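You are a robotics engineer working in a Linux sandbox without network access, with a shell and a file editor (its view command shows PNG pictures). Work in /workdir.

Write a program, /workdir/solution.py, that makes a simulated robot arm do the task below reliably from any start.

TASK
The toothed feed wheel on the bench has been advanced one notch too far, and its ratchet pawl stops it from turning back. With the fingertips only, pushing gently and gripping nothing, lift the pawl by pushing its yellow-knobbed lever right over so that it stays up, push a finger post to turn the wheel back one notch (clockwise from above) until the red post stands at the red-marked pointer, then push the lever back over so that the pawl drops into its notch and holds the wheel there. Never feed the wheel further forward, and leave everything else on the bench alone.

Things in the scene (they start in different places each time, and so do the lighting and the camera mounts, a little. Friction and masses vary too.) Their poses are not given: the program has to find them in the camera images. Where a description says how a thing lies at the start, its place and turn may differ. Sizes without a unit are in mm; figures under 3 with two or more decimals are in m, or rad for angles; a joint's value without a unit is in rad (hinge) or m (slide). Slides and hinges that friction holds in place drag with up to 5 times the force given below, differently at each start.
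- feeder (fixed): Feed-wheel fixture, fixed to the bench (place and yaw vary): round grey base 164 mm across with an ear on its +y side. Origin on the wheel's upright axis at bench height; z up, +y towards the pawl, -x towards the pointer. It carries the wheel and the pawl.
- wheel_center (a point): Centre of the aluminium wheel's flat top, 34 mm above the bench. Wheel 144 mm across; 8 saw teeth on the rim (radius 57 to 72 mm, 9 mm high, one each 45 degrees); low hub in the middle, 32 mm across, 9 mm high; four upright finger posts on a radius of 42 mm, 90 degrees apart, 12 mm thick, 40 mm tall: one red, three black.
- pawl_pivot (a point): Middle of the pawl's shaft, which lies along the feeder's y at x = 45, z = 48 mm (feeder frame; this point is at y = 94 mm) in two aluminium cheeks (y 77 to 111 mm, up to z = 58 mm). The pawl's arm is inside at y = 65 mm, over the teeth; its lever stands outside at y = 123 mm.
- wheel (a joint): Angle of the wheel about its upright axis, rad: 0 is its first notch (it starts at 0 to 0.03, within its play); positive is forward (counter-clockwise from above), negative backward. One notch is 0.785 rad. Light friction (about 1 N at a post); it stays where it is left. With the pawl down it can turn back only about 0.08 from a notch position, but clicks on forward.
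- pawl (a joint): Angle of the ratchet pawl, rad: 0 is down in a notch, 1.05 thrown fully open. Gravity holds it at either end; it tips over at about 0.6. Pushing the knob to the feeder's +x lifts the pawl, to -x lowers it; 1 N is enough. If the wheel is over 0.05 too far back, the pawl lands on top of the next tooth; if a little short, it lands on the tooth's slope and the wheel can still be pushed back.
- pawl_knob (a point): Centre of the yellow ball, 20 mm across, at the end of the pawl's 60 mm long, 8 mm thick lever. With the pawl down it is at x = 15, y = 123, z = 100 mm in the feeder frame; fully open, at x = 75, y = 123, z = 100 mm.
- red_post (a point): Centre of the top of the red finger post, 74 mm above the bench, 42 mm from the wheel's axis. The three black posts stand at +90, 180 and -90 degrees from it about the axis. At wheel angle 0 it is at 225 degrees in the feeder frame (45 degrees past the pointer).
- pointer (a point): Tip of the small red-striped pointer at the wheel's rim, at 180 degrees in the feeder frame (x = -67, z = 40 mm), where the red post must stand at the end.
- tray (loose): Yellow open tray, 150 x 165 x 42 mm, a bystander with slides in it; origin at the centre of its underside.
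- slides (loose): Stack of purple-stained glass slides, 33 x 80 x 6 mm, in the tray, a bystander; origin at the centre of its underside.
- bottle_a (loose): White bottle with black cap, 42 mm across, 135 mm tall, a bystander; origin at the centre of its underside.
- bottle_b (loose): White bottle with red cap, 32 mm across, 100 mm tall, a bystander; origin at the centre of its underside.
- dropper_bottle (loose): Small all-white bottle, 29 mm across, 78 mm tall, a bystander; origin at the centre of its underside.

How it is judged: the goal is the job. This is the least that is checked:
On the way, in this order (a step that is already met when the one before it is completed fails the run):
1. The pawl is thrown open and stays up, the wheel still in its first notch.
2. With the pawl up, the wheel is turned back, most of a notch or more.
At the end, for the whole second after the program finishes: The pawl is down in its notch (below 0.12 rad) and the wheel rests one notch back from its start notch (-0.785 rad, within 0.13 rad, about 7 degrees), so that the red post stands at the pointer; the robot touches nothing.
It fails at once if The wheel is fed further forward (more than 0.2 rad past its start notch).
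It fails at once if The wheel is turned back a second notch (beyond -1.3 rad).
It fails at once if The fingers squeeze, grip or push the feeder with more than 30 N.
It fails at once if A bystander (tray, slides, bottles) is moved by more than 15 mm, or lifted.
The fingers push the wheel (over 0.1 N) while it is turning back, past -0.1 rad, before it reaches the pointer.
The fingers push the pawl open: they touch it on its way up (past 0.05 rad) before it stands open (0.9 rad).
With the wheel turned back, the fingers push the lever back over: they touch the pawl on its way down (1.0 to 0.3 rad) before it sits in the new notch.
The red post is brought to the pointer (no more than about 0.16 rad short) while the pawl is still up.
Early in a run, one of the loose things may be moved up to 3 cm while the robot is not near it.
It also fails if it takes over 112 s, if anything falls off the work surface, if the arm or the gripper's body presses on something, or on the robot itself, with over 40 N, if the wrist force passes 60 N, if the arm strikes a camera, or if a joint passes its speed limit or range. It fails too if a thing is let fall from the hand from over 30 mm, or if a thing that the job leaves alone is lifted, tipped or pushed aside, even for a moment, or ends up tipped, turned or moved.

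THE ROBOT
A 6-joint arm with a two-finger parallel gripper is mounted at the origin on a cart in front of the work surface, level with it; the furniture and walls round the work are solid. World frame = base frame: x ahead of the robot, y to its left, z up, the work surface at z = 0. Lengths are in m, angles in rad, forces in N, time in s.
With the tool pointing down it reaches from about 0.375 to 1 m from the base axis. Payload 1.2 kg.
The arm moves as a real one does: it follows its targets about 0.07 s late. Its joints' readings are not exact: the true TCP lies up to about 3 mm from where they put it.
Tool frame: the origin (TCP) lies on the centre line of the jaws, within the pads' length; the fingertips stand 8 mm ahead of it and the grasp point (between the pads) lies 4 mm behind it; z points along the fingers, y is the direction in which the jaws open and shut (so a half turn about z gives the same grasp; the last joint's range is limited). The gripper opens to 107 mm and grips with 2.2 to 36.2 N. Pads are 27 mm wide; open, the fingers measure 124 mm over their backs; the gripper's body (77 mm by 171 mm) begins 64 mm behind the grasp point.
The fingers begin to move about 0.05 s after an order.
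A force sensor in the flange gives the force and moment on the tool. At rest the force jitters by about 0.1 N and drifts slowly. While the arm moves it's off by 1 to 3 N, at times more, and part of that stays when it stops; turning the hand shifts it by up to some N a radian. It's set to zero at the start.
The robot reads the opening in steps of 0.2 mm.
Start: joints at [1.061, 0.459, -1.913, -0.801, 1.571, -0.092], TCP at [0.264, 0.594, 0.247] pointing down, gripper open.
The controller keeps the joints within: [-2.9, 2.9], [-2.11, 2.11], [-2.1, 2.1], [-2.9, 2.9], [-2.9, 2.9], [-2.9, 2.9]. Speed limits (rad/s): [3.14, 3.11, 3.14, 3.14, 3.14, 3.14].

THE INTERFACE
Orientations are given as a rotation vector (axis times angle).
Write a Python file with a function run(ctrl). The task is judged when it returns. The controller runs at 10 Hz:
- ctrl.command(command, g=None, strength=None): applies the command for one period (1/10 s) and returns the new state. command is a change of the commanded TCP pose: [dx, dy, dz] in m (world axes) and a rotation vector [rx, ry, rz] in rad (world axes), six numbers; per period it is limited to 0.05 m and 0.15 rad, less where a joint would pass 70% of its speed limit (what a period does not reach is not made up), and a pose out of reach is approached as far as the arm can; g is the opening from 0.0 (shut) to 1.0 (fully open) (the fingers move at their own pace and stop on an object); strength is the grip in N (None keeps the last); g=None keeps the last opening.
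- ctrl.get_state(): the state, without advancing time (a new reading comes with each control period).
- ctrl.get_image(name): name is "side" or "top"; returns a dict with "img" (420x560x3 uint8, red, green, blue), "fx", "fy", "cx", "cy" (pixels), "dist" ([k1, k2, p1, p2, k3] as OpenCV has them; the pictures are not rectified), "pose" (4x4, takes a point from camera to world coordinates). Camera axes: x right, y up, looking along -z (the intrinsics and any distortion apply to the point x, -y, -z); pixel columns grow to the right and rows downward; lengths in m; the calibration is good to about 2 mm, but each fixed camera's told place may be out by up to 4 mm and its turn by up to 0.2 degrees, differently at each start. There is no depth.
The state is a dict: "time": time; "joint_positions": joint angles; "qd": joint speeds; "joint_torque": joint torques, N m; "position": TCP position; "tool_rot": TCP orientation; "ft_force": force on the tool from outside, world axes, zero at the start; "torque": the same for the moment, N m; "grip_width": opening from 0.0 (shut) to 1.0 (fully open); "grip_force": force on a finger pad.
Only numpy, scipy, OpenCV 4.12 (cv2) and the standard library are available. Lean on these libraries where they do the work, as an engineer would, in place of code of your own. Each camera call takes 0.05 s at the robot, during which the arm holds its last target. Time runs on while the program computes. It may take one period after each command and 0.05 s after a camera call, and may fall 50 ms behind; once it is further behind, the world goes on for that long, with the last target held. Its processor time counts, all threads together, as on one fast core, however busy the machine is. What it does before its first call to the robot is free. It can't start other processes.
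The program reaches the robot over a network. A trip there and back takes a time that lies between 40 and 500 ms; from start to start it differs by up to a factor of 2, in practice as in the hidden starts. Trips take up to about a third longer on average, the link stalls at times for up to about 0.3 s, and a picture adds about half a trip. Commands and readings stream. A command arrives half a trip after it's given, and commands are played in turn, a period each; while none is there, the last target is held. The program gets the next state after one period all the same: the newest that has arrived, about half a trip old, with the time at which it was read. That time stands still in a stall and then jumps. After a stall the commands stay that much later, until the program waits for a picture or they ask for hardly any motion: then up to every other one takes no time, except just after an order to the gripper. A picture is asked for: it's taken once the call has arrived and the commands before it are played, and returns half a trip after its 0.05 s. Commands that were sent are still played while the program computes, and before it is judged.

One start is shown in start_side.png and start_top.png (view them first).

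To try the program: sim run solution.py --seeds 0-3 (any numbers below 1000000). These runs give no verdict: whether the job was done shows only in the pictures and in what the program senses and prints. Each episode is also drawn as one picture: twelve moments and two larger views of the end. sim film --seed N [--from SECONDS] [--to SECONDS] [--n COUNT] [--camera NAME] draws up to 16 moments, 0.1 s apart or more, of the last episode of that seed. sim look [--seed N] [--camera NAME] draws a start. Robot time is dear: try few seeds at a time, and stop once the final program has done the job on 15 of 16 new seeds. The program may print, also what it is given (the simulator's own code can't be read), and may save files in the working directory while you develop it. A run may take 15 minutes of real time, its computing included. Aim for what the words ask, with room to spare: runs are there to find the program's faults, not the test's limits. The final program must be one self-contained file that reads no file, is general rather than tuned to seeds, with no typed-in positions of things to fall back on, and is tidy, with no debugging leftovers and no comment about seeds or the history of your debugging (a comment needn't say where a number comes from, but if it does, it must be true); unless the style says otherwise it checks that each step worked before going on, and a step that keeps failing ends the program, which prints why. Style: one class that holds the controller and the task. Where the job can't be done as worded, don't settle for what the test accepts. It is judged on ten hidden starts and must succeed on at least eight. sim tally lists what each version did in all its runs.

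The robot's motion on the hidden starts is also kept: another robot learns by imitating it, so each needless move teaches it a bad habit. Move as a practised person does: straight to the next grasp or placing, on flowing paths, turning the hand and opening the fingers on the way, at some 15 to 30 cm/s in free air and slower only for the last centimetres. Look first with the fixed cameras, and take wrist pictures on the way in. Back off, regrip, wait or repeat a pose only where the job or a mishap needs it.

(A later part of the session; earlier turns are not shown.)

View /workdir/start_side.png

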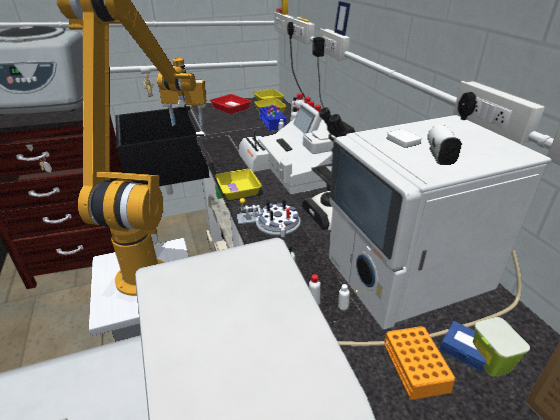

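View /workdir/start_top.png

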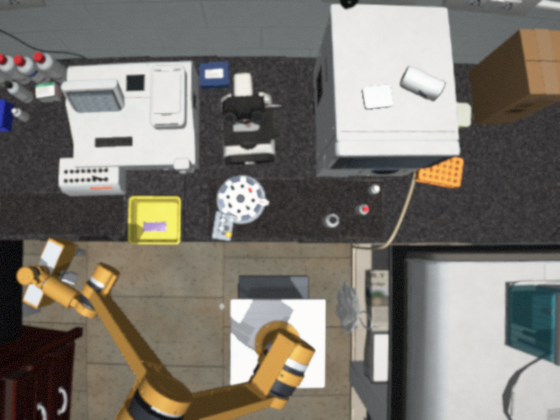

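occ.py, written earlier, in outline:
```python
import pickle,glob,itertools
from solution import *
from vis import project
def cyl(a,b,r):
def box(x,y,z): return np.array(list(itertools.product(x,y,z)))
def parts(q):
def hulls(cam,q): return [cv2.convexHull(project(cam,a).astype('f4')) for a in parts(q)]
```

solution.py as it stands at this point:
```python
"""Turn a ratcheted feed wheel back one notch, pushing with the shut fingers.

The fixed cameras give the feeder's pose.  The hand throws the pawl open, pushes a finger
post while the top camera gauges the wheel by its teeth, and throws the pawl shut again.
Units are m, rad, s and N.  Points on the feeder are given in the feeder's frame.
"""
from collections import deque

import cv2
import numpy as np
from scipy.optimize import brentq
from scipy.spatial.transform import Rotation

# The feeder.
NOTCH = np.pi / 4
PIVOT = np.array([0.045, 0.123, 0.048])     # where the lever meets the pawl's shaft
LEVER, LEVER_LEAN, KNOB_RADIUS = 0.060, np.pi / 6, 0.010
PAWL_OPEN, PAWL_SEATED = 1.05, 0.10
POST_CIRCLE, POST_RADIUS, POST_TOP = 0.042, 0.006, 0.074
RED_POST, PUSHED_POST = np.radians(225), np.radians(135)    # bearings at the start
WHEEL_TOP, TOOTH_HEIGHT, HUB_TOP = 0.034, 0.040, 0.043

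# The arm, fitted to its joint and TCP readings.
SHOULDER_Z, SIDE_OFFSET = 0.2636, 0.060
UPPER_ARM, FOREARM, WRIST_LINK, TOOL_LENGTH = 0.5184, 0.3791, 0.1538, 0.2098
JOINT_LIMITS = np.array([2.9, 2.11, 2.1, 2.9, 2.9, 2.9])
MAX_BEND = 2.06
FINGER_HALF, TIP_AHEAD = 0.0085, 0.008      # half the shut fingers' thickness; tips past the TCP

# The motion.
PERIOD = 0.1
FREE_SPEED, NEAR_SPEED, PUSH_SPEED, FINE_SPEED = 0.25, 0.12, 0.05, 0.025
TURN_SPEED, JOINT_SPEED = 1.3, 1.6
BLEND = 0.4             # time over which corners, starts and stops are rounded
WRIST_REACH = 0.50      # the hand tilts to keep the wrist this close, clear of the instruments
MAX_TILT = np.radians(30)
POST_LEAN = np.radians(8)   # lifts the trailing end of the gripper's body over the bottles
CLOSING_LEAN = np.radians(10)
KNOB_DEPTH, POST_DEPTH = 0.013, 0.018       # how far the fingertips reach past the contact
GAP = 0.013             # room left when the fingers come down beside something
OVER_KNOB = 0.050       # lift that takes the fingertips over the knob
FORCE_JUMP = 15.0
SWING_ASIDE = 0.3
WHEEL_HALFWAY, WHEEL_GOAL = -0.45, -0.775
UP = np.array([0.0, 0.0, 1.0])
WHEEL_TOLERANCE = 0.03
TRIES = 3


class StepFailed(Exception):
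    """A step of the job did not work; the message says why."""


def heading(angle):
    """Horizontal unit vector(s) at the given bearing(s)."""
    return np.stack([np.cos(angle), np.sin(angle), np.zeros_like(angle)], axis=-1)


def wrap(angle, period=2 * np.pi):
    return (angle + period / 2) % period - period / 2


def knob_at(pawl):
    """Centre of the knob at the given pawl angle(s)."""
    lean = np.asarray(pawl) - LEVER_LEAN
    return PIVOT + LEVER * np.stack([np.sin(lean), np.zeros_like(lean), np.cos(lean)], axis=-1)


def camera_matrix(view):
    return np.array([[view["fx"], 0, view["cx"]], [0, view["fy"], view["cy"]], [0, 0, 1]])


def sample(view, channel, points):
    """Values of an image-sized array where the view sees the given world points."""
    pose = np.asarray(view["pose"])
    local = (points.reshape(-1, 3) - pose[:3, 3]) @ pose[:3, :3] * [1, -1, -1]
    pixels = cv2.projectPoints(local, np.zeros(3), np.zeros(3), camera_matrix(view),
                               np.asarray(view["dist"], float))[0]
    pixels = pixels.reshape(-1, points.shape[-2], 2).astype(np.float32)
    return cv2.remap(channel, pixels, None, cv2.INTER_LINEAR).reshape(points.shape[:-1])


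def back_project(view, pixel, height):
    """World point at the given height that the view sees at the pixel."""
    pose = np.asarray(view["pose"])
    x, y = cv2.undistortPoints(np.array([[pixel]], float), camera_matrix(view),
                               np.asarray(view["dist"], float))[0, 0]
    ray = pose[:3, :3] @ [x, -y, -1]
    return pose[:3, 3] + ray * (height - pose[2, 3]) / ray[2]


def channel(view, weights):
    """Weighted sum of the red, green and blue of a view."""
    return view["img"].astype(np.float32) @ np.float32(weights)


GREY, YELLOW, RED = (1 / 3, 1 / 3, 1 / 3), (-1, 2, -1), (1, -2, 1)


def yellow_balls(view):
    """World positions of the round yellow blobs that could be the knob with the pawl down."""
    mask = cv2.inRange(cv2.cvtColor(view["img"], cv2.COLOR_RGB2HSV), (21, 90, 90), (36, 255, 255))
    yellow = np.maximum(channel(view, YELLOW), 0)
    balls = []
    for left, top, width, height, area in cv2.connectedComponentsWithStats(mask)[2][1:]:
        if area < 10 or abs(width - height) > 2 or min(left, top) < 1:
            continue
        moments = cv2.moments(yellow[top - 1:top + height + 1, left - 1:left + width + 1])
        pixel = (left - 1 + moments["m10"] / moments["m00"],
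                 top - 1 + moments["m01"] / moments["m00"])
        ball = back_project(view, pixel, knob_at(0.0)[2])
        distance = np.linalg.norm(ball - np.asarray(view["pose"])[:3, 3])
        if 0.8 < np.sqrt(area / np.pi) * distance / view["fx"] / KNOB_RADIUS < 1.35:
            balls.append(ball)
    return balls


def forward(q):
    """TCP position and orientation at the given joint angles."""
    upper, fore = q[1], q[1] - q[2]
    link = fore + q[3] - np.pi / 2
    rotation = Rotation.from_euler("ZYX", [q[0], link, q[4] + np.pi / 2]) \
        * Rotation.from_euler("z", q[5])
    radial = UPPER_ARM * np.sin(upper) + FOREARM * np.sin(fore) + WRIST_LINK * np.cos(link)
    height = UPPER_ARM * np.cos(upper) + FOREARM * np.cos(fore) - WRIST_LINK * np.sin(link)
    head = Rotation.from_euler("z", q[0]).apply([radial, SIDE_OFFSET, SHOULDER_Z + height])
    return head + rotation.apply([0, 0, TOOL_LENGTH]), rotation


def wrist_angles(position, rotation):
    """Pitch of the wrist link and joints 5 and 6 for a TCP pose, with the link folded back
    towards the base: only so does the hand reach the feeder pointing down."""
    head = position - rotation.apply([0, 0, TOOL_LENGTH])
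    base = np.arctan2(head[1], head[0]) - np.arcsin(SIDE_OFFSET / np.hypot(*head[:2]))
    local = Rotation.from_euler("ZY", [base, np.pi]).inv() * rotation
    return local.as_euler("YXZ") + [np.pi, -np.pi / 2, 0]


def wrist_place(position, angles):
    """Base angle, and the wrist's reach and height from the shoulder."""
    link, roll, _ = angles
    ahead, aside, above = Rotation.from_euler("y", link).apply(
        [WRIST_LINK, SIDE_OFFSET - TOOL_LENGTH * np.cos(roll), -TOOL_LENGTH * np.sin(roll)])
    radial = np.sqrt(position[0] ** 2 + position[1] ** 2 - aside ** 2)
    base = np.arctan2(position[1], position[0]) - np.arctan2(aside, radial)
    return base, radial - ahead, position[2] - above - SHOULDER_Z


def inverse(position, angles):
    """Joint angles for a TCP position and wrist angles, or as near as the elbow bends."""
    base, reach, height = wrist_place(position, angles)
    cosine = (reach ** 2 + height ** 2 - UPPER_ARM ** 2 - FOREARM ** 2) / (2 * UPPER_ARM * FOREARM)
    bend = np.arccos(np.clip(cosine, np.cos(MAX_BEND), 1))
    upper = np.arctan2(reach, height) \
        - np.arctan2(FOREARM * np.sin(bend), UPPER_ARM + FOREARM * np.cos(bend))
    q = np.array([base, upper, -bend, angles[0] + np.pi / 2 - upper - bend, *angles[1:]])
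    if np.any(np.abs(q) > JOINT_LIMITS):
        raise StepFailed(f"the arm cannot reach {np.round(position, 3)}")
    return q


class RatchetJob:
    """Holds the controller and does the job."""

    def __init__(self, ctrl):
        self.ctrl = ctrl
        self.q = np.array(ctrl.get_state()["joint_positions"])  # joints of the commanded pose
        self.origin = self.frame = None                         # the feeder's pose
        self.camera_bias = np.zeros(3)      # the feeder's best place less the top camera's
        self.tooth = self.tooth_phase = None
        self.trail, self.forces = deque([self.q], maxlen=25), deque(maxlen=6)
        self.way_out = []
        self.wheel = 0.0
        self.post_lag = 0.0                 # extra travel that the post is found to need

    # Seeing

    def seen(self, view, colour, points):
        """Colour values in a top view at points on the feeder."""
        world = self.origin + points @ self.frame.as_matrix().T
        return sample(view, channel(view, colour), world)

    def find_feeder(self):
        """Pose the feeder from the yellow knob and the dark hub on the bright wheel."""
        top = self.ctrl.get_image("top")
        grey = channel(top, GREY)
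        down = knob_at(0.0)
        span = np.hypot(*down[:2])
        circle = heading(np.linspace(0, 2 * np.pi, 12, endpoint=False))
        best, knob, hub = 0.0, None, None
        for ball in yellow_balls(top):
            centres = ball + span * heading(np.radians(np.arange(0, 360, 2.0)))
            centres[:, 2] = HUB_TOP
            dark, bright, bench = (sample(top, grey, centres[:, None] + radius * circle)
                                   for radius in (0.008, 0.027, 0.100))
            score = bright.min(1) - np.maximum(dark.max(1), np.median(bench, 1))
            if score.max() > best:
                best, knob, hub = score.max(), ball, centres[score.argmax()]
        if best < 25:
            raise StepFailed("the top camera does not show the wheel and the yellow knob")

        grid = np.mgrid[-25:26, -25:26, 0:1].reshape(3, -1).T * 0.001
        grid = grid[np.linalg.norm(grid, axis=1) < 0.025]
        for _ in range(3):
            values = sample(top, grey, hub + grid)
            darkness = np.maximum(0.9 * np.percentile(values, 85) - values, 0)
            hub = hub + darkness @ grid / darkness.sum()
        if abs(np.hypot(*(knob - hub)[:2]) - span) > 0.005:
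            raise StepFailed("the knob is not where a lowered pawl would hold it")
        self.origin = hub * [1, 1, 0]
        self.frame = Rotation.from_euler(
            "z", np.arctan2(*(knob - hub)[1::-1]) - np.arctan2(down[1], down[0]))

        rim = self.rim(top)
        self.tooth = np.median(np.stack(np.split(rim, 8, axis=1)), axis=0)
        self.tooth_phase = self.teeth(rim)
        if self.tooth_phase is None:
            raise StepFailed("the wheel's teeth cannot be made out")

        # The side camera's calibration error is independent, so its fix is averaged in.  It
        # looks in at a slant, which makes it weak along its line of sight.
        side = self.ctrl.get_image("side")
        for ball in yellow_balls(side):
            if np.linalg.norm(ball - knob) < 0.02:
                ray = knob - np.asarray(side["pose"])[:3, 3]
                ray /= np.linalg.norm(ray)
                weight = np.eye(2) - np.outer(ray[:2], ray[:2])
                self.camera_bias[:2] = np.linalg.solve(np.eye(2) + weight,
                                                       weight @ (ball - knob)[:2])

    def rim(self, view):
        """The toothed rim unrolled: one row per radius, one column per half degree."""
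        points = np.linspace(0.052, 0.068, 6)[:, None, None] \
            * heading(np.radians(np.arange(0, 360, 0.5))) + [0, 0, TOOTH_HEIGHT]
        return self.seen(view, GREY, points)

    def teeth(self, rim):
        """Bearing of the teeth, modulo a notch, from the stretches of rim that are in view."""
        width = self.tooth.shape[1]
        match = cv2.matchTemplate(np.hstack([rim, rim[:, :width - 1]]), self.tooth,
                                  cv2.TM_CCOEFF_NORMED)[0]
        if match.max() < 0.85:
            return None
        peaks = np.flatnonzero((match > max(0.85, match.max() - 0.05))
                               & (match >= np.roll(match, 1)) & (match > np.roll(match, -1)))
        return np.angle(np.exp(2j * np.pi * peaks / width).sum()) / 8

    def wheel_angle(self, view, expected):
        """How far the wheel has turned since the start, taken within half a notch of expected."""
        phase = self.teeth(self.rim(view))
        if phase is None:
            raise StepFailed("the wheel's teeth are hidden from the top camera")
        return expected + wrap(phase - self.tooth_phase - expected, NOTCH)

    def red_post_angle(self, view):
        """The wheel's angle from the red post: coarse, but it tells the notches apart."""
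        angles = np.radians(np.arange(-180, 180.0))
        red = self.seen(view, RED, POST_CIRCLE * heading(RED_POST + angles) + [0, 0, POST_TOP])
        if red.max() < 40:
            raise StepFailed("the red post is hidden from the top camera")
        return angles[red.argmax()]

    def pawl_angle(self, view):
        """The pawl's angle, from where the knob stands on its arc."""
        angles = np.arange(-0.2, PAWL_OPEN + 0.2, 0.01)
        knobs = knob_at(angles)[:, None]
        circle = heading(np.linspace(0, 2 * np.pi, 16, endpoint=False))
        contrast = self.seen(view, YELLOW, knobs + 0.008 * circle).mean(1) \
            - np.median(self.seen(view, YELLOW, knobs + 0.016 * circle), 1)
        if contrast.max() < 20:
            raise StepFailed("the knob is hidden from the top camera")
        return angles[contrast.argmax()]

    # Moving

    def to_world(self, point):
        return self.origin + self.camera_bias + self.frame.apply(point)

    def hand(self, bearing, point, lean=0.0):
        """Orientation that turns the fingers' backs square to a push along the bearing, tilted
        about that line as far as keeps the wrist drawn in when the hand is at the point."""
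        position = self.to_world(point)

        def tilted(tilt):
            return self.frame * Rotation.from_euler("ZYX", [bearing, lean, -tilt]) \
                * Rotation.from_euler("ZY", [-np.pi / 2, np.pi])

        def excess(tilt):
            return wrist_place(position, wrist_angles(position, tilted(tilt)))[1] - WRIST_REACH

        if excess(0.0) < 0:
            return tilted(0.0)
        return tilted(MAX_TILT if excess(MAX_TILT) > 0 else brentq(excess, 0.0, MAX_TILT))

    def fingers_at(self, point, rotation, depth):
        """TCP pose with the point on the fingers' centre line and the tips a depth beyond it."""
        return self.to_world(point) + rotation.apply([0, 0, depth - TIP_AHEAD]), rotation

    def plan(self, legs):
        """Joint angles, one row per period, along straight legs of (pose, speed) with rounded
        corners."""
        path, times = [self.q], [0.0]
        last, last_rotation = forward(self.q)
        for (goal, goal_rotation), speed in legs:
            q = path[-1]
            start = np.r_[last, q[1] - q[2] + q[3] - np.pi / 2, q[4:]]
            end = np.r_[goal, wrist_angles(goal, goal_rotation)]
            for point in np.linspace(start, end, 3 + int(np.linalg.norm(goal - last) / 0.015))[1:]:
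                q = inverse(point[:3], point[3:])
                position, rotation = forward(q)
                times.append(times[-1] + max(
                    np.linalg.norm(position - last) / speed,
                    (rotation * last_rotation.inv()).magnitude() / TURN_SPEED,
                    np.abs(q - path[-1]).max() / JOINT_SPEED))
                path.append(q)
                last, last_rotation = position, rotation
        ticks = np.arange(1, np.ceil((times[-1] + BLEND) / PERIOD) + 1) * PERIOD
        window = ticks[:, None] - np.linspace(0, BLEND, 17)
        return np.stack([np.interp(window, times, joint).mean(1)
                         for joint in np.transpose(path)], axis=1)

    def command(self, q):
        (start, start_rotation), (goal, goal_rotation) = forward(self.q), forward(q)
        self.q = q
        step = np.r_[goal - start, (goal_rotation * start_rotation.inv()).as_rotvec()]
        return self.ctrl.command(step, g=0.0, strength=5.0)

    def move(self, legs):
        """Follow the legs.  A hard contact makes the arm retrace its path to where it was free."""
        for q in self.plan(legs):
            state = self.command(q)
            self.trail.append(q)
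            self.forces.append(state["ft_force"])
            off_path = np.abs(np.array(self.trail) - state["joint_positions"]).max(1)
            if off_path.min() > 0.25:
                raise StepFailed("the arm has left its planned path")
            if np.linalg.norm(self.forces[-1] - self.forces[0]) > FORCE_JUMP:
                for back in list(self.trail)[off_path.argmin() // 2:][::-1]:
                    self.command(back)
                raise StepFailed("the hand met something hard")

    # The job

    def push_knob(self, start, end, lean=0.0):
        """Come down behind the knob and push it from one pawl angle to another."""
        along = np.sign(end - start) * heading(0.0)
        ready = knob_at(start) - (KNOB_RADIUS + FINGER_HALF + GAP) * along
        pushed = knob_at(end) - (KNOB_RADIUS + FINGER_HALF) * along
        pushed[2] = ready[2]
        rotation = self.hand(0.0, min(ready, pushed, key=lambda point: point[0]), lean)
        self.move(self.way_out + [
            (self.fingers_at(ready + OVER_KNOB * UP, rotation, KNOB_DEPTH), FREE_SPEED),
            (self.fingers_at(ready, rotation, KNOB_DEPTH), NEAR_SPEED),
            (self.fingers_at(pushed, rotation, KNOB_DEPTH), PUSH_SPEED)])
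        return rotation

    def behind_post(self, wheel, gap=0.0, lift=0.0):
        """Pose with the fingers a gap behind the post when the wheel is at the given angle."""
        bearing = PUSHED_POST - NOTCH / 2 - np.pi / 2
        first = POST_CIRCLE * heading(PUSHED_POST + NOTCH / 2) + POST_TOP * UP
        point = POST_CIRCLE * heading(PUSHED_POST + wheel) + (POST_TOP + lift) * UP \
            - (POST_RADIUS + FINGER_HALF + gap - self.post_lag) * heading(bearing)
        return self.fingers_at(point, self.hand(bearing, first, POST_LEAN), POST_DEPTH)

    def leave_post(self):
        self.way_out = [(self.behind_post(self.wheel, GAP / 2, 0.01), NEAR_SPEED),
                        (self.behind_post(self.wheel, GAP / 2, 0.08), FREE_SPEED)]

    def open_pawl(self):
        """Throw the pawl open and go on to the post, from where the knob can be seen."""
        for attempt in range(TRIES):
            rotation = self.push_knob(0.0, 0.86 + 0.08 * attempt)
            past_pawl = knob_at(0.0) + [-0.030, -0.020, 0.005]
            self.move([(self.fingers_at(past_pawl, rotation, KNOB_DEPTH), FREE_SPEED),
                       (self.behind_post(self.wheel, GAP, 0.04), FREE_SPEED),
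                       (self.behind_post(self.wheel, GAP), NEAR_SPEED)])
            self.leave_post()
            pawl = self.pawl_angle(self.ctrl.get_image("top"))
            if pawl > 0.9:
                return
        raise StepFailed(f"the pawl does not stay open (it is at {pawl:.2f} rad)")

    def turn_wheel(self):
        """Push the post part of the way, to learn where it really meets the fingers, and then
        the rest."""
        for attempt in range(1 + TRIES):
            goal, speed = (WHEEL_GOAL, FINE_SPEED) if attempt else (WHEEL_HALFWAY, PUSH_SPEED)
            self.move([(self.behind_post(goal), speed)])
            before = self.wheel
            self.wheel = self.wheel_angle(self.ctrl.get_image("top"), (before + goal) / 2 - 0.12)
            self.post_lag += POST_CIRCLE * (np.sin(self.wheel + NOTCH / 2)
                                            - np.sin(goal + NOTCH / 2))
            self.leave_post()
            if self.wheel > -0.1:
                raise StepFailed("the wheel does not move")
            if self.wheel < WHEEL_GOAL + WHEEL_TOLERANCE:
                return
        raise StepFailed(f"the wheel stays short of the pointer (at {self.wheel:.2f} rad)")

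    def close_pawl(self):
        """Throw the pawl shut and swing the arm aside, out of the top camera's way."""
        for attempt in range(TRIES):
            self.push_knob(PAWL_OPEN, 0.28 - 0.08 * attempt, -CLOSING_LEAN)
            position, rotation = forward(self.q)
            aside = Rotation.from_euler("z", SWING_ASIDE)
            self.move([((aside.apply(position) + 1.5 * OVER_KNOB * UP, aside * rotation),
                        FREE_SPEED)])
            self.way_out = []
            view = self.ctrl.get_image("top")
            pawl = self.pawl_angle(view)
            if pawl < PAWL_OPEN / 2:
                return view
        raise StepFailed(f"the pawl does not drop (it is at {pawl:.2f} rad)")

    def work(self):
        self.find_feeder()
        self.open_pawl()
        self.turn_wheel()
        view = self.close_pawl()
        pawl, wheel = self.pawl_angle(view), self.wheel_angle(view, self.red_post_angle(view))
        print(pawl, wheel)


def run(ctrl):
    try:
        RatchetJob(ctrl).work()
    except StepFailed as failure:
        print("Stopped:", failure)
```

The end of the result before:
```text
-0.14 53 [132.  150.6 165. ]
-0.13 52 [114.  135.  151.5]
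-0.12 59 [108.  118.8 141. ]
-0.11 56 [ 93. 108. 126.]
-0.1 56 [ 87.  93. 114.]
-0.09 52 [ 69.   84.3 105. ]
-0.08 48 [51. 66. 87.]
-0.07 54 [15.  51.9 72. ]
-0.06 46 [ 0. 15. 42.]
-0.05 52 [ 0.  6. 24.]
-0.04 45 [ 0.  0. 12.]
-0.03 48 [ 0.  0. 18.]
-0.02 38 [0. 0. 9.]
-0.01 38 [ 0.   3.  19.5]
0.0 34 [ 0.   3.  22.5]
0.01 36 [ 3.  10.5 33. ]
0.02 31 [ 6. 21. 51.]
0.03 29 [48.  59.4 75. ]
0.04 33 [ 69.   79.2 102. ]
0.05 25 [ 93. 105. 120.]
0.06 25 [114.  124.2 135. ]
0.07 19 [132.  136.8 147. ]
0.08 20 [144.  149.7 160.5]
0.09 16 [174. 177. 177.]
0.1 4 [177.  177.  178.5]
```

```bash
cd /workdir; cat > solution.py <<'E'
"""Turn a ratcheted feed wheel back one notch, pushing with the shut fingers.

The fixed cameras give the feeder's pose.  The hand throws the pawl open, pushes a finger
post while the top camera gauges the wheel by its teeth, and throws the pawl shut again.
Units are m, rad, s and N.  Points on the feeder are given in the feeder's frame.
"""
from collections import deque

import cv2
import numpy as np
from scipy.optimize import brentq
from scipy.spatial.transform import Rotation

# The feeder.
NOTCH = np.pi / 4
PIVOT = np.array([0.045, 0.123, 0.048])     # where the lever meets the pawl's shaft
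LEVER, LEVER_LEAN, KNOB_RADIUS = 0.060, np.pi / 6, 0.010
PAWL_OPEN, PAWL_TIPS, PAWL_SEATED = 1.05, 0.6, 0.12
POST_CIRCLE, POST_RADIUS, POST_TOP = 0.042, 0.006, 0.074
RED_POST, PUSHED_POST = np.radians(225), np.radians(135)    # bearings at the start
POST_PUSH = PUSHED_POST - NOTCH / 2 - np.pi / 2             # bearing of the post's chord
TOOTH_HEIGHT, HUB_TOP = 0.040, 0.043

# The arm; its lengths are fitted to its own joint and TCP readings.
SHOULDER_Z, SIDE_OFFSET = 0.2636, 0.060
UPPER_ARM, FOREARM, WRIST_LINK, TOOL_LENGTH = 0.5184, 0.3791, 0.1538, 0.2098
JOINT_LIMITS = np.array([2.9, 2.11, 2.1, 2.9, 2.9, 2.9])
MAX_BEND = 2.05                             # of the elbow
FINGER_HALF, TIP_AHEAD = 0.0085, 0.008      # half the shut fingers' thickness; tips past the TCP

# The motion.
PERIOD = 0.1
FREE_SPEED, NEAR_SPEED, PUSH_SPEED, FINE_SPEED = 0.25, 0.12, 0.05, 0.025
TURN_SPEED, JOINT_SPEED = 1.3, 1.4
BLEND = 0.4                 # time over which corners, starts and stops are rounded
WRIST_REACH = 0.50          # the hand tilts to keep the wrist this close, clear of the instruments
MAX_TILT = np.radians(30)
LEANS = np.radians(np.arange(10, -25, -2))  # into the push; the first keeps the hand's tail highest
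WRIST_HIDES_TEETH = (-0.095, 0.045)         # when seen this far to the left of the wheel's axis
KNOB_DEPTH, POST_DEPTH = 0.013, 0.016       # how far the fingertips reach past the contact
GAP = 0.013                 # room left when the fingers come down beside something
OVER_KNOB, OVER_POST = 0.050, 0.060         # height of the approach above the contact
SWING_ASIDE = 0.3           # of the base, for the last look
FORCE_JUMP = 15.0           # a change this large within half a second is a collision
WHEEL_HALFWAY, WHEEL_GOAL, WHEEL_TOLERANCE = -0.40, -0.775, 0.035
TRIES = 3

UP = np.array([0.0, 0.0, 1.0])
GREY, YELLOW, RED = (1 / 3, 1 / 3, 1 / 3), (-1, 2, -1), (1, -2, 1)  # weights of R, G and B


class StepFailed(Exception):
    """A step of the job did not work; the message says why."""


def heading(angle):
    """Horizontal unit vector(s) at the given bearing(s)."""
    return np.stack([np.cos(angle), np.sin(angle), np.zeros_like(angle)], axis=-1)


def wrap(angle, period):
    return (angle + period / 2) % period - period / 2


def knob_at(pawl):
    """Centre of the knob at the given pawl angle(s)."""
    lean = np.asarray(pawl) - LEVER_LEAN
    return PIVOT + LEVER * np.stack([np.sin(lean), np.zeros_like(lean), np.cos(lean)], axis=-1)


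def camera_matrix(view):
    return np.array([[view["fx"], 0, view["cx"]], [0, view["fy"], view["cy"]], [0, 0, 1]])


def channel(view, weights):
    return view["img"].astype(np.float32) @ np.float32(weights)


def sample(view, values, points):
    """Entries of an image-sized array where the view sees the given world points."""
    pose = view["pose"]
    local = (points.reshape(-1, 3) - pose[:3, 3]) @ pose[:3, :3] * [1, -1, -1]
    pixels = cv2.projectPoints(local, np.zeros(3), np.zeros(3), camera_matrix(view),
                               view["dist"])[0]
    pixels = pixels.reshape(-1, points.shape[-2], 2).astype(np.float32)
    return cv2.remap(values, pixels, None, cv2.INTER_LINEAR).reshape(points.shape[:-1])


def back_project(view, pixel, height):
    """World point at the given height that the view sees at the pixel."""
    pose = view["pose"]
    x, y = cv2.undistortPoints(np.array([[pixel]], float), camera_matrix(view), view["dist"])[0, 0]
    ray = pose[:3, :3] @ [x, -y, -1]
    return pose[:3, 3] + ray * (height - pose[2, 3]) / ray[2]


def yellow_balls(view):
    """World positions of the round yellow blobs that could be the knob with the pawl down."""
    mask = cv2.inRange(cv2.cvtColor(view["img"], cv2.COLOR_RGB2HSV), (21, 90, 90), (36, 255, 255))
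    yellow = np.maximum(channel(view, YELLOW), 0)
    balls = []
    for left, top, width, height, area in cv2.connectedComponentsWithStats(mask)[2][1:]:
        if area < 10 or abs(width - height) > 2 or min(left, top) < 1:
            continue
        moments = cv2.moments(yellow[top - 1:top + height + 1, left - 1:left + width + 1])
        pixel = (left - 1 + moments["m10"] / moments["m00"],
                 top - 1 + moments["m01"] / moments["m00"])
        ball = back_project(view, pixel, knob_at(0.0)[2])
        distance = np.linalg.norm(ball - view["pose"][:3, 3])
        if 0.8 < np.sqrt(area / np.pi) * distance / view["fx"] / KNOB_RADIUS < 1.35:
            balls.append(ball)
    return balls


def stretches(strip, width, step):
    """Windows along a closed strip, one per row, with zero mean and unit norm."""
    columns = (np.arange(0, strip.shape[1], step)[:, None] + np.arange(width)) % strip.shape[1]
    rows = strip.T[columns].reshape(len(columns), -1)
    rows = rows - rows.mean(1, keepdims=True)
    return rows / (np.linalg.norm(rows, axis=1, keepdims=True) + 1e-6)


def forward(q):
    """TCP position and orientation at the given joint angles."""
    upper, fore = q[1], q[1] - q[2]
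    link = fore + q[3] - np.pi / 2
    rotation = Rotation.from_euler("ZYX", [q[0], link, q[4] + np.pi / 2]) \
        * Rotation.from_euler("z", q[5])
    radial = UPPER_ARM * np.sin(upper) + FOREARM * np.sin(fore) + WRIST_LINK * np.cos(link)
    height = UPPER_ARM * np.cos(upper) + FOREARM * np.cos(fore) - WRIST_LINK * np.sin(link)
    head = Rotation.from_euler("z", q[0]).apply([radial, SIDE_OFFSET, SHOULDER_Z + height])
    return head + rotation.apply([0, 0, TOOL_LENGTH]), rotation


def wrist_angles(position, rotation):
    """Pitch of the wrist link and joints 5 and 6 for a TCP pose, with the link folded back
    towards the base: only so does the hand reach the feeder pointing down."""
    head = position - rotation.apply([0, 0, TOOL_LENGTH])
    base = np.arctan2(head[1], head[0]) - np.arcsin(SIDE_OFFSET / np.hypot(*head[:2]))
    local = Rotation.from_euler("ZY", [base, np.pi]).inv() * rotation
    return local.as_euler("YXZ") + [np.pi, -np.pi / 2, 0]


def wrist_place(position, angles):
    """Base angle, and the wrist's reach and height from the shoulder."""
    link, roll, _ = angles
    ahead, aside, above = Rotation.from_euler("y", link).apply(
        [WRIST_LINK, SIDE_OFFSET - TOOL_LENGTH * np.cos(roll), -TOOL_LENGTH * np.sin(roll)])
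    radial = np.sqrt(position[0] ** 2 + position[1] ** 2 - aside ** 2)
    base = np.arctan2(position[1], position[0]) - np.arctan2(aside, radial)
    return base, radial - ahead, position[2] - above - SHOULDER_Z


def inverse(position, angles):
    """Joint angles for a TCP position and wrist angles, or as near as the elbow bends."""
    base, reach, height = wrist_place(position, angles)
    cosine = (reach ** 2 + height ** 2 - UPPER_ARM ** 2 - FOREARM ** 2) / (2 * UPPER_ARM * FOREARM)
    bend = np.arccos(np.clip(cosine, np.cos(MAX_BEND), 1))
    upper = np.arctan2(reach, height) \
        - np.arctan2(FOREARM * np.sin(bend), UPPER_ARM + FOREARM * np.cos(bend))
    q = np.array([base, upper, -bend, angles[0] + np.pi / 2 - upper - bend, *angles[1:]])
    if np.any(np.abs(q) > JOINT_LIMITS):
        raise StepFailed(f"the arm cannot reach {np.round(position, 3)}")
    return q


def plan(q, legs):
    """Joint angles, one row per period, from q along straight legs of (TCP pose, speed), with
    rounded corners."""
    path, times = [q], [0.0]
    last, last_rotation = forward(q)
    for (goal, goal_rotation), speed in legs:
        start = np.r_[last, q[1] - q[2] + q[3] - np.pi / 2, q[4:]]
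        end = np.r_[goal, wrist_angles(goal, goal_rotation)]
        for point in np.linspace(start, end, 2 + int(np.linalg.norm(goal - last) / 0.015))[1:]:
            q = inverse(point[:3], point[3:])
            position, rotation = forward(q)
            times.append(times[-1] + max(np.linalg.norm(position - last) / speed,
                                         (rotation * last_rotation.inv()).magnitude() / TURN_SPEED,
                                         np.abs(q - path[-1]).max() / JOINT_SPEED))
            path.append(q)
            last, last_rotation = position, rotation

    def rounded(ticks):
        window = ticks[:, None] - np.linspace(0, BLEND, 17)
        return np.stack([np.interp(window, times, joint).mean(1)
                         for joint in np.transpose(path)], axis=1)

    ticks = np.arange(1, np.ceil((times[-1] + BLEND) / PERIOD) + 1) * PERIOD
    if path[0][4] > 0:
        # Folding the wrist takes joint 5 through zero, a singularity: step right across it.
        crossing = np.interp(0.0, -rounded(ticks)[:, 4].clip(-1, 1), ticks)
        ticks = np.r_[0, ticks] + (crossing + PERIOD / 2) % PERIOD
    return rounded(ticks)


class RatchetJob:
    """Holds the controller and does the job."""

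    def __init__(self, ctrl):
        self.ctrl = ctrl
        self.q = np.array(ctrl.get_state()["joint_positions"])  # joints of the commanded pose
        self.trail = deque([self.q], maxlen=25)     # the latest commanded joints
        self.forces = deque(maxlen=6)               # the latest force readings
        self.way_out = []                           # legs that take the fingers clear
        self.origin = self.frame = None             # the feeder's pose, as the top camera has it
        self.correction = np.zeros(3)               # to that place, from the side camera
        self.tooth = None                           # look of one notch of the rim at the start
        self.post_hand = None                       # the hand's orientation at the post
        self.post_lag = 0.0                         # extra travel that the post is found to need
        self.wheel = 0.0                            # the wheel's turn since the start

    # Seeing

    def look(self, camera):
        view = dict(self.ctrl.get_image(camera))
        view["pose"], view["dist"] = np.array(view["pose"], float), np.array(view["dist"], float)
        return view

    def seen(self, view, colour, points):
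        """Colour values in a top view at points on the feeder."""
        return sample(view, channel(view, colour), self.origin + points @ self.frame.as_matrix().T)

    def find_feeder(self, top):
        """Pose the feeder from the yellow knob and the dark hub on the bright wheel."""
        grey = channel(top, GREY)
        down = knob_at(0.0)
        span = np.hypot(*down[:2])
        circle = heading(np.linspace(0, 2 * np.pi, 12, endpoint=False))
        best, knob, hub = 0.0, None, None
        for ball in yellow_balls(top):
            centres = ball + span * heading(np.radians(np.arange(0, 360, 1.0)))
            centres[:, 2] = HUB_TOP
            dark, bright, bench = (sample(top, grey, centres[:, None] + radius * circle)
                                   for radius in (0.008, 0.026, 0.100))
            score = np.percentile(bright, 20, axis=1) - np.maximum(dark.max(1), np.median(bench, 1))
            if score.max() > best:
                best, knob, hub = score.max(), ball, centres[score.argmax()]
        if best < 25:
            raise StepFailed("the top camera does not show the wheel and the yellow knob")

        grid = np.mgrid[-25:26, -25:26, 0:1].reshape(3, -1).T * 0.001
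        grid = grid[np.linalg.norm(grid, axis=1) < 0.025]
        for _ in range(4):
            values = sample(top, grey, hub + grid)
            darkness = np.maximum(0.9 * np.percentile(values, 85) - values, 0)
            hub = hub + darkness @ grid / darkness.sum()
        if abs(np.hypot(*(knob - hub)[:2]) - span) > 0.005:
            raise StepFailed("the knob is not where a lowered pawl would hold it")
        self.origin = hub * [1, 1, 0]
        self.frame = Rotation.from_euler(
            "z", np.arctan2(*(knob - hub)[1::-1]) - np.arctan2(down[1], down[0]))
        self.tooth = np.median(np.split(self.rim(top), 8, axis=1), axis=0)

    def refine_feeder(self, side):
        """Average in the side camera's fix of the knob, if it has one: its calibration error is
        independent.  The fix counts for less along its slanting line of sight."""
        knob = self.origin + self.frame.apply(knob_at(0.0))
        ray = knob - side["pose"][:3, 3]
        weight = np.eye(2) - np.outer(ray[:2], ray[:2]) / (ray @ ray)
        for ball in yellow_balls(side):
            if np.linalg.norm(ball - knob) < 0.02:
                self.correction[:2] = np.linalg.solve(np.eye(2) + weight,
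                                                      weight @ (ball - knob)[:2])

    def rim(self, view):
        """The toothed rim unrolled: one row per radius, one column per half degree."""
        points = np.linspace(0.052, 0.068, 6)[:, None, None] \
            * heading(np.radians(np.arange(0, 360, 0.5))) + TOOTH_HEIGHT * UP
        return self.seen(view, GREY, points)

    def wheel_angle(self, view, expected):
        """The wheel's turn since the start, taken within half a notch of the expected one, from
        those stretches of the rim that look like teeth."""
        width, step = self.tooth.shape[1], 6
        match = stretches(self.rim(view), width, step) @ stretches(self.tooth, width, 1).T
        quality = match.max(1)
        if quality.max() < 0.85:
            raise StepFailed("the wheel's teeth are hidden from the top camera")
        turns = (np.arange(len(match)) * step - match.argmax(1)) * NOTCH / width
        best = turns[quality.argmax()]
        turn = best + np.median(wrap(turns[quality > quality.max() - 0.02] - best, NOTCH))
        return expected + wrap(turn - expected, NOTCH)

    def red_post_angle(self, view):
        """The wheel's angle from the red post: coarse, but it tells the notches apart."""
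        angles = np.radians(np.arange(-180, 180.0))
        red = self.seen(view, RED, POST_CIRCLE * heading(RED_POST + angles) + POST_TOP * UP)
        if red.max() < 40:
            raise StepFailed("the red post is hidden from the top camera")
        return angles[red.argmax()]

    def pawl_angle(self, view):
        """The pawl's angle, from where the knob stands on its arc."""
        angles = np.arange(-0.2, PAWL_OPEN + 0.2, 0.01)
        knobs = knob_at(angles)[:, None]
        circle = heading(np.linspace(0, 2 * np.pi, 16, endpoint=False))
        contrast = self.seen(view, YELLOW, knobs + 0.008 * circle).mean(1) \
            - np.median(self.seen(view, YELLOW, knobs + 0.016 * circle), 1)
        if contrast.max() < 20:
            raise StepFailed("the knob is hidden from the top camera")
        return angles[contrast.argmax()]

    # Moving

    def to_world(self, point):
        return self.origin + self.correction + self.frame.apply(point)

    def hand(self, bearing, point, lean):
        """Orientation for a push along the bearing with the fingers' backs, leaning into the push
        and tilted about it as far as keeps the wrist drawn in when the hand is at the point."""
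        position = self.to_world(point)

        def tilted(tilt):
            return self.frame * Rotation.from_euler("ZYX", [bearing, lean, -tilt]) \
                * Rotation.from_euler("ZY", [-np.pi / 2, np.pi])

        def excess(tilt):
            return wrist_place(position, wrist_angles(position, tilted(tilt)))[1] - WRIST_REACH

        if excess(0.0) < 0:
            return tilted(0.0)
        return tilted(MAX_TILT if excess(MAX_TILT) > 0 else brentq(excess, 0.0, MAX_TILT))

    def choose_post_hand(self, top):
        """Lean the hand so that the wrist leaves the top camera a stretch of teeth to see."""
        eye = top["pose"][:3, 3]
        first = POST_CIRCLE * heading(PUSHED_POST + NOTCH / 2) + POST_TOP * UP
        for lean in LEANS:
            self.post_hand = self.hand(POST_PUSH, first, lean)
            position, rotation = self.behind_post(WHEEL_GOAL)
            base, reach, height = wrist_place(position, wrist_angles(position, rotation))
            ray = reach * heading(base) + (SHOULDER_Z + height) * UP - eye
            hidden = eye + ray * (TOOTH_HEIGHT - eye[2]) / ray[2]
            left = (hidden - self.to_world(np.zeros(3))) @ heading(base + np.pi / 2)
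            if not WRIST_HIDES_TEETH[0] < left < WRIST_HIDES_TEETH[1]:
                return

    def fingers_at(self, point, rotation, depth):
        """TCP pose with the point on the fingers' centre line and the tips a depth beyond it."""
        return self.to_world(point) + rotation.apply([0, 0, depth - TIP_AHEAD]), rotation

    def behind_post(self, wheel, gap=0.0, lift=0.0):
        """Pose with the fingers a gap behind the post when the wheel is at the given angle."""
        backward_lean = max(0.0, self.post_hand.apply(UP) @ self.frame.apply(heading(POST_PUSH)))
        behind = POST_RADIUS + FINGER_HALF + POST_DEPTH * backward_lean + gap - self.post_lag
        point = POST_CIRCLE * heading(PUSHED_POST + wheel) - behind * heading(POST_PUSH)
        return self.fingers_at(point + (POST_TOP + lift) * UP, self.post_hand, POST_DEPTH)

    def command(self, q):
        (start, start_rotation), (goal, goal_rotation) = forward(self.q), forward(q)
        self.q = q
        step = np.r_[goal - start, (goal_rotation * start_rotation.inv()).as_rotvec()]
        return self.ctrl.command(step, g=0.0, strength=5.0)

    def move(self, legs):
        """Follow the legs.  A collision makes the arm retrace its path to where it was free."""
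        for q in plan(self.q, legs):
            state = self.command(q)
            self.trail.append(q)
            self.forces.append(np.array(state["ft_force"]))
            off_path = np.abs(np.array(self.trail) - state["joint_positions"]).max(1)
            if off_path.min() > 0.25:
                raise StepFailed("the arm has left its planned path")
            if np.linalg.norm(self.forces[-1] - self.forces[0]) > FORCE_JUMP:
                for earlier in list(self.trail)[max(off_path.argmin() - 5, 0):][::-1]:
                    self.command(earlier)
                raise StepFailed("the hand met something hard")

    # The job

    def push_knob(self, start, end, lean):
        """Come down behind the knob and push it from one pawl angle to another, following its
        arc so that it need not slide on the fingers.  Sets the way out, back and up."""
        along = np.sign(end - start) * heading(0.0)
        arc = knob_at(np.linspace(start, end, 6)) - (KNOB_RADIUS + FINGER_HALF) * along
        ready = arc[0] - GAP * along - 0.003 * UP
        rotation = self.hand(0.0, min(ready, arc[-1], key=lambda point: point[0]), lean)

        def pose(point):
            return self.fingers_at(point, rotation, KNOB_DEPTH)

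        self.move(self.way_out
                  + [(pose(ready + OVER_KNOB * UP), FREE_SPEED), (pose(ready), NEAR_SPEED)]
                  + [(pose(point), PUSH_SPEED) for point in arc])
        self.way_out = [(pose(arc[-1] - GAP * along + 0.03 * UP), FREE_SPEED)]

    def open_pawl(self):
        """Throw the pawl open, and check it from above the post, where the knob is in view."""
        for attempt in range(TRIES):
            self.push_knob(0.0, 0.86 + 0.08 * attempt, 0.0)
            self.move(self.way_out + [(self.behind_post(self.wheel, GAP, OVER_POST), FREE_SPEED)])
            self.way_out = []
            pawl = self.pawl_angle(self.look("top"))
            if pawl > 0.9:
                return
        raise StepFailed(f"the pawl does not stay open (it is at {pawl:.2f} rad)")

    def push_post(self, goal, speed, expected, approach=()):
        """Push the wheel towards the goal, and learn from its turn where the post really is."""
        self.move([*approach, (self.behind_post(goal), speed)])
        self.wheel = self.wheel_angle(self.look("top"), expected)
        self.post_lag += POST_CIRCLE * (np.sin(self.wheel + NOTCH / 2) - np.sin(goal + NOTCH / 2))

    def turn_wheel(self):
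        """Push the post halfway, which no error of the cameras can make too far, then the rest."""
        self.push_post(WHEEL_HALFWAY, PUSH_SPEED, 0.03 - NOTCH / 2,
                       [(self.behind_post(0.0, GAP), NEAR_SPEED)])
        if self.wheel > -0.05:
            raise StepFailed("the fingers missed the post")
        for _ in range(TRIES):
            self.push_post(WHEEL_GOAL, FINE_SPEED, (self.wheel + WHEEL_GOAL) / 2)
            if self.wheel < WHEEL_GOAL + WHEEL_TOLERANCE:
                self.way_out = [(self.behind_post(self.wheel, GAP / 2, 0.005), NEAR_SPEED),
                                (self.behind_post(self.wheel, GAP / 2, 0.080), FREE_SPEED)]
                return
        raise StepFailed(f"the wheel stays short of the pointer (at {self.wheel:.2f} rad)")

    def close_pawl(self):
        """Throw the pawl shut and swing the arm aside.  Returns the top view from there."""
        for attempt in range(TRIES):
            self.push_knob(PAWL_OPEN, 0.28 - 0.08 * attempt, CLOSING_LEAN)
            position, rotation = self.way_out[-1][0]
            aside = Rotation.from_euler("z", SWING_ASIDE)
            self.move(self.way_out
                      + [((aside.apply(position) + OVER_KNOB * UP, aside * rotation), FREE_SPEED)])
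            self.way_out = []
            view = self.look("top")
            pawl = self.pawl_angle(view)
            if pawl < PAWL_TIPS:
                return view
        raise StepFailed(f"the pawl does not drop (it is at {pawl:.2f} rad)")

    def work(self):
        top = self.look("top")
        self.find_feeder(top)
        self.refine_feeder(self.look("side"))
        self.choose_post_hand(top)
        self.open_pawl()
        self.turn_wheel()
        view = self.close_pawl()
        pawl, wheel = self.pawl_angle(view), self.wheel_angle(view, self.red_post_angle(view))
        outcome = f"the pawl is at {pawl:.2f} rad and the wheel has turned {wheel:.3f} rad"
        if pawl > PAWL_SEATED or abs(wheel + NOTCH) > 0.1:
            raise StepFailed(f"the pawl is not in the right notch: {outcome}")
        print("Done:", outcome)


def run(ctrl):
    try:
        RatchetJob(ctrl).work()
    except StepFailed as failure:
        print("Stopped:", failure)
E
sed -i 's/^KNOB_DEPTH, POST_DEPTH =/CLOSING_LEAN = np.radians(-8)\n&/' solution.py
cat > sweep.py <<'E'
from occ import *
import solution as S,clear,io,contextlib
log,ims,o,fr=pickle.load(open(sorted(glob.glob('data/r*'))[0],'rb'));cam0=ims[0][1]
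P=np.load('poses.npy');rng=np.random.default_rng(0)
G=np.array(list(itertools.product([-.024,0,.024],np.linspace(-.086,.086,15),[-.068,-.09,-.12,-.17])))
G=np.vstack([G,[[x,y,-.068] for y in(-.02,.02) for x in(-.05,-.085)]])
F=clear.F;boxd=clear.boxd
def sim(x,y,yaw):
    j=RatchetJob(clear.C());j.origin=np.array([x,y,0]);j.frame=Rotation.from_euler('z',yaw,degrees=True);qs=[];looks=[]
    cam=dict(cam0);T=cam['pose'].copy();T[:2,3]+=rng.uniform(-.015,.015,2);cam['pose']=T
    j.command=lambda q:(qs.append(q),setattr(j,'q',q),{'ft_force':np.zeros(3),'joint_positions':q})[2]
    j.find_feeder=j.refine_feeder=lambda v:None;j.look=lambda n:(looks.append(len(qs)),cam)[1]
    pa=iter([1.05,0,0]);wa=iter([S.WHEEL_HALFWAY,-.775,-.775]);j.pawl_angle=lambda v:next(pa);j.wheel_angle=lambda v,e:next(wa);j.red_post_angle=lambda v:0
    with contextlib.redirect_stdout(io.StringIO()): j.work()
    L=looks[2:]
    def kv(q,pt): u=project(cam,j.origin+j.frame.apply(pt));return min(-cv2.pointPolygonTest(h,tuple(map(float,u)),True) for h in hulls(cam,q))
    vis=[kv(qs[L[0]-1],knob_at(1.05)),min(visible(cam,j,qs[L[1]-1]),visible(cam,j,qs[L[2]-1])),kv(qs[-1],knob_at(0)),kv(qs[-1],[-.042,0,.074]),visible(cam,j,qs[-1])]
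    o=[];low=[]
    for i,q in enumerate(qs):
        p,r=forward(q);R1=Rotation.from_euler('z',q[0]);a2=q[1];a3=a2-q[2]
        W=np.array([UPPER_ARM*np.sin(a2)+FOREARM*np.sin(a3),0,SHOULDER_Z+UPPER_ARM*np.cos(a2)+FOREARM*np.cos(a3)])
        M=R1.apply([W+[0,y,0] for y in(-.045,0,.07)]);B=p+r.apply(G);Bf=j.frame.inv().apply(B-j.origin);Ff=j.frame.inv().apply(p+r.apply(F)-j.origin);low.append(B[B[:,2]<.138])
        o.append([boxd(M,np.array([.56,-.5,0]),np.array([1,-.125,.42])).min()-.032,boxd(M,np.array([.645,0,0]),np.array([1,.2,.41])).min()-.032,
          np.linalg.norm(Bf-knob_at(1.05),axis=1).min()-.01,np.linalg.norm(np.vstack([Bf,Ff])[:,None]-np.linspace([.045,.065,.048],[.018,.065,.093],6),axis=2).min()-.005,Ff[:,2].min(),B[:,2].min()])
    low=np.vstack(low);d=(np.linalg.norm(low[:,None,:2]-P[:,5:7],axis=2)-np.where(low[:,2:]>.118,.014,.021)).min(0)
    lean=-np.degrees(np.arcsin(j.post_hand.apply(UP)@j.frame.apply(heading(POST_PUSH))))
    return np.r_[x,y,yaw,lean,vis,np.min(o,0)*1e3,d.min()*1e3,(d<.003).mean()*100,len(qs)/10],qs
if __name__=='__main__':
    np.set_printoptions(precision=2,suppress=True,linewidth=200,threshold=10000)
    A=np.array([sim(*p[1:4])[0] for p in P[np.argsort(P[:,2])]])
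    print('x y yaw lean | knobpx arc knobpx redpx arc | instr micro knob pawl tipz bodyz | bottle %hit T')
    for a in A: print('%.3f %.3f'%tuple(a[:2]),' '.join('%5.0f'%v for v in a[2:]))
    print(A.min(0),A.mean(0),sep='\n')
E
python3 sweep.py
```

```text
x y yaw lean | knobpx arc knobpx redpx arc | instr micro knob pawl tipz bodyz | bottle %hit T
0.478 -0.042    38   -11    29   102    41    82   216    21    38    50    27    53   104     3     1    13
0.501 -0.033    49    -7    26   111    38    80   216    29    58    38    28    53   104    -6     3    13
0.501 -0.029    62     2    24   126    27    69   216    29    71    21    26    53   112    -2     4    13
0.478 -0.022    58    -2    25   123    26    69   216    29    68    29    26    54   117     2     1    13
0.488 -0.016    59    -2    25   120    28    71   216    29    67    28    27    53   115     8     0    13
0.481 -0.013    60    -2    24   120    28    71   216    29    69    28    26    54   116    11     0    13
0.478 -0.006    68     2    17   126    24    65   216    31    77    22    26    54   116    11     0    13
0.465 -0.003    57    -6    25   126    27    70   216    30    66    38    26    54   113    13     0    13
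0.485 0.000    69     2    20   135    24    63   216    31    78    22    26    53   115    12     0    13
0.498 0.003    94     9    11   216    17    28   123    20   108    14    21    52    98    -8     1    14
0.472 0.004    40   -13    29    96    42    84   216    30    48    50    27    53   103    31     0    13
0.482 0.010    75     5    13   135    21    56   216    33    83    17    25    53   109    19     0    14
0.501 0.019    82     9    13   153    23    50   216    35    90    14    21    52    99    20     0    14
0.462 0.020    58    -6    26   120    29    72   216    36    66    39    26    54   114    35     0    13
0.495 0.023    85     9    11   159    21    46   216    35    93    14    21    52   100    21     0    14
0.479 0.026    96     9     5   213    17    32   135    40   107    14    21    52   100    13     0    14
0.472 0.027    42     9    12    96    42    85   216    93    53    14    21    52    99   113     0    13
0.485 0.030    63    -5    23   126    30    73   216    36    70    35    27    53   109    41     0    13
0.489 0.036    79     5    13   135    23    58   216    37    86    17    25    53   107    43     0    14
0.479 0.039    57    -9    27   120    36    79   216    40    69    44    27    53   105    48     0    13
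0.479 0.039    44     9    12    99    44    86   216    98    58    14    21    52    98   116     0    13
0.473 0.040    59    -7    23   117    33    76   216    41    69    41    26    53   109    51     0    13
0.499 0.049    73    -0    21   132    28    70   216    39    79    23    27    53   115    52     0    13
0.479 0.049    64    -6    20   120    30    74   216    41    73    36    27    53   110    59     0    13
0.489 0.052    76     2    12   135    25    66   216    39    82    21    26    53   113    54     0    13
0.479 0.052    90     9     7   138    22    47   216    38    97    13    21    53   102    49     0    14
0.489 0.055    80     4    15   135    26    63   216    39    87    19    26    53   110    54     0    13
0.479 0.056    88     7     4   147    22    51   216    38    95    15    23    53   105    50     0    14
0.476 0.056    97     9     0   189    19    36   216    38   105    13    21    52   101    42     0    14
0.476 0.056    87     7     3   141    22    53   216    38    94    15    23    53   106    54     0    14
0.460 0.056    45     9    10   105    43    86   216   117    78    14    21    52   101   135     0    13
0.493 0.068    93     9     4   162    22    46   216    37   100    14    21    52    99    55     0    14
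0.473 0.069    53   -13    28   111    42    84   216    47    82    50    27    53   101    76     0    13
0.473 0.072    80     2     6   135    24    63   216    41    87    22    26    54   115    70     0    13
0.486 0.075    79     0    12   132    27    69   216    41    85    24    27    54   116    72     0    13
0.486 0.082    78    -0    17   132    27    69   216    43    86    24    27    54   116    78     0    13
0.483 0.082    97     9     3   168    22    43   216    37   104    14    21    52   100    67     0    14
0.483 0.082    73    -4    17   123    30    73   216    44    82    31    27    53   111    77     0    13
0.486 0.085    83     4    15   135    26    64   216    42    90    19    26    53   110    77     0    13
0.483 0.085    70    -5    24   120    32    76   216    45    82    35    27    53   108    82     0    13
0.503 0.088    78     0    21   126    30    73   216    36    86    23    27    53   114    78     0    13
0.493 0.088    81     2    19   129    28    69   216    43    88    21    26    53   111    81     0    13
0.480 0.088    75    -4    15   132    28    71   216    44    85    31    27    53   111    81     0    13
0.496 0.091    91     9    14   129    26    54   216    39    97    14    21    52    98    78     0    14
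0.490 0.091    68    -7    22   120    35    78   216    46    84    38    27    53   104    87     0    13
0.496 0.098    71    -5    24   120    35    78   216    47    86    33    28    53   105    93     0    13
0.487 0.104    68    -9    22   120    36    79   216    48    89    41    27    52   102    96     0    13
0.461 0.105    48     9     8   132    45    89   216   176    92    14    21    52    98   175     0    13
0.467 0.108    94     7     3   144    23    52   216    47   102    15    23    53   106    96     0    14
0.464 0.108    53     9    11   111    46    88   216   165   101    14    21    52    98   165     0    13
0.484 0.111    97     9    11   117    26    52   216    44   104    14    21    52    99    96     0    14
0.480 0.111    70    -7    25   117    35    78   216    51    90    38    27    53   105   106     0    13
0.477 0.114    65   -11    23   111    40    83   216    52    95    47    27    53   101   109     0    13
0.487 0.117    82    -2    17   135    29    71   216    48    94    26    27    53   111    99     0    13
0.484 0.117    90     3    10   141    27    63   216    48    98    18    26    53   108   100     0    13
0.490 0.124    80    -3    21   126    32    75   216    49    95    29    27    53   108   106     0    13
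0.494 0.127    98     9    11   105    29    56   216    46   100    14    21    52    98   111     0    13
0.461 0.127    54     9     9   123    47    89   216   188   106    14    21    52    98   182     0    13
0.497 0.130    68   -12    26   117    42    86   216    54    98    47    28    52    93   115     0    13
0.487 0.130    76    -7    24   120    35    79   216    54    97    36    27    52   102   116     0    13
0.471 0.131    88     0    10   135    27    68   216    54    99    24    26    54   116   113     0    13
0.491 0.137    86    -2    21   135    31    73   216    50    97    26    27    53   111   113     0    13
0.478 0.137    63     9     9    81    44    87   216   167   106    14    21    52    98   170     0    13
0.488 0.143    83    -5    21   135    33    76   216    52    98    32    27    53   105   120     0    13
0.494 0.146    67   -14    26   111    44    87   216    65    96    50    27    52    90   131     0    13
0.478 0.156    57     9     8   123    49    91   216   211    93    14    21    52    98   202     0    13
0.495 0.172    89    -3    18   138    34    75   216    65    88    29    27    53   108   143     0    13
0.488 0.186    80   -10    23   126    40    84   216    80    99    43    28    52    95   159     0    13
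[  0.46  -0.04  37.63 -14.09   0.17  81.    17.08  28.06 123.    20.34  37.86  13.18  20.79  51.97  90.39  -8.24   0.    12.9 ]
[  0.48   0.07  72.34   0.27  16.44 129.31  30.95  69.09 213.44  54.57  85.93  25.9   24.97  52.83 105.85  75.31   0.17  13.27]
```

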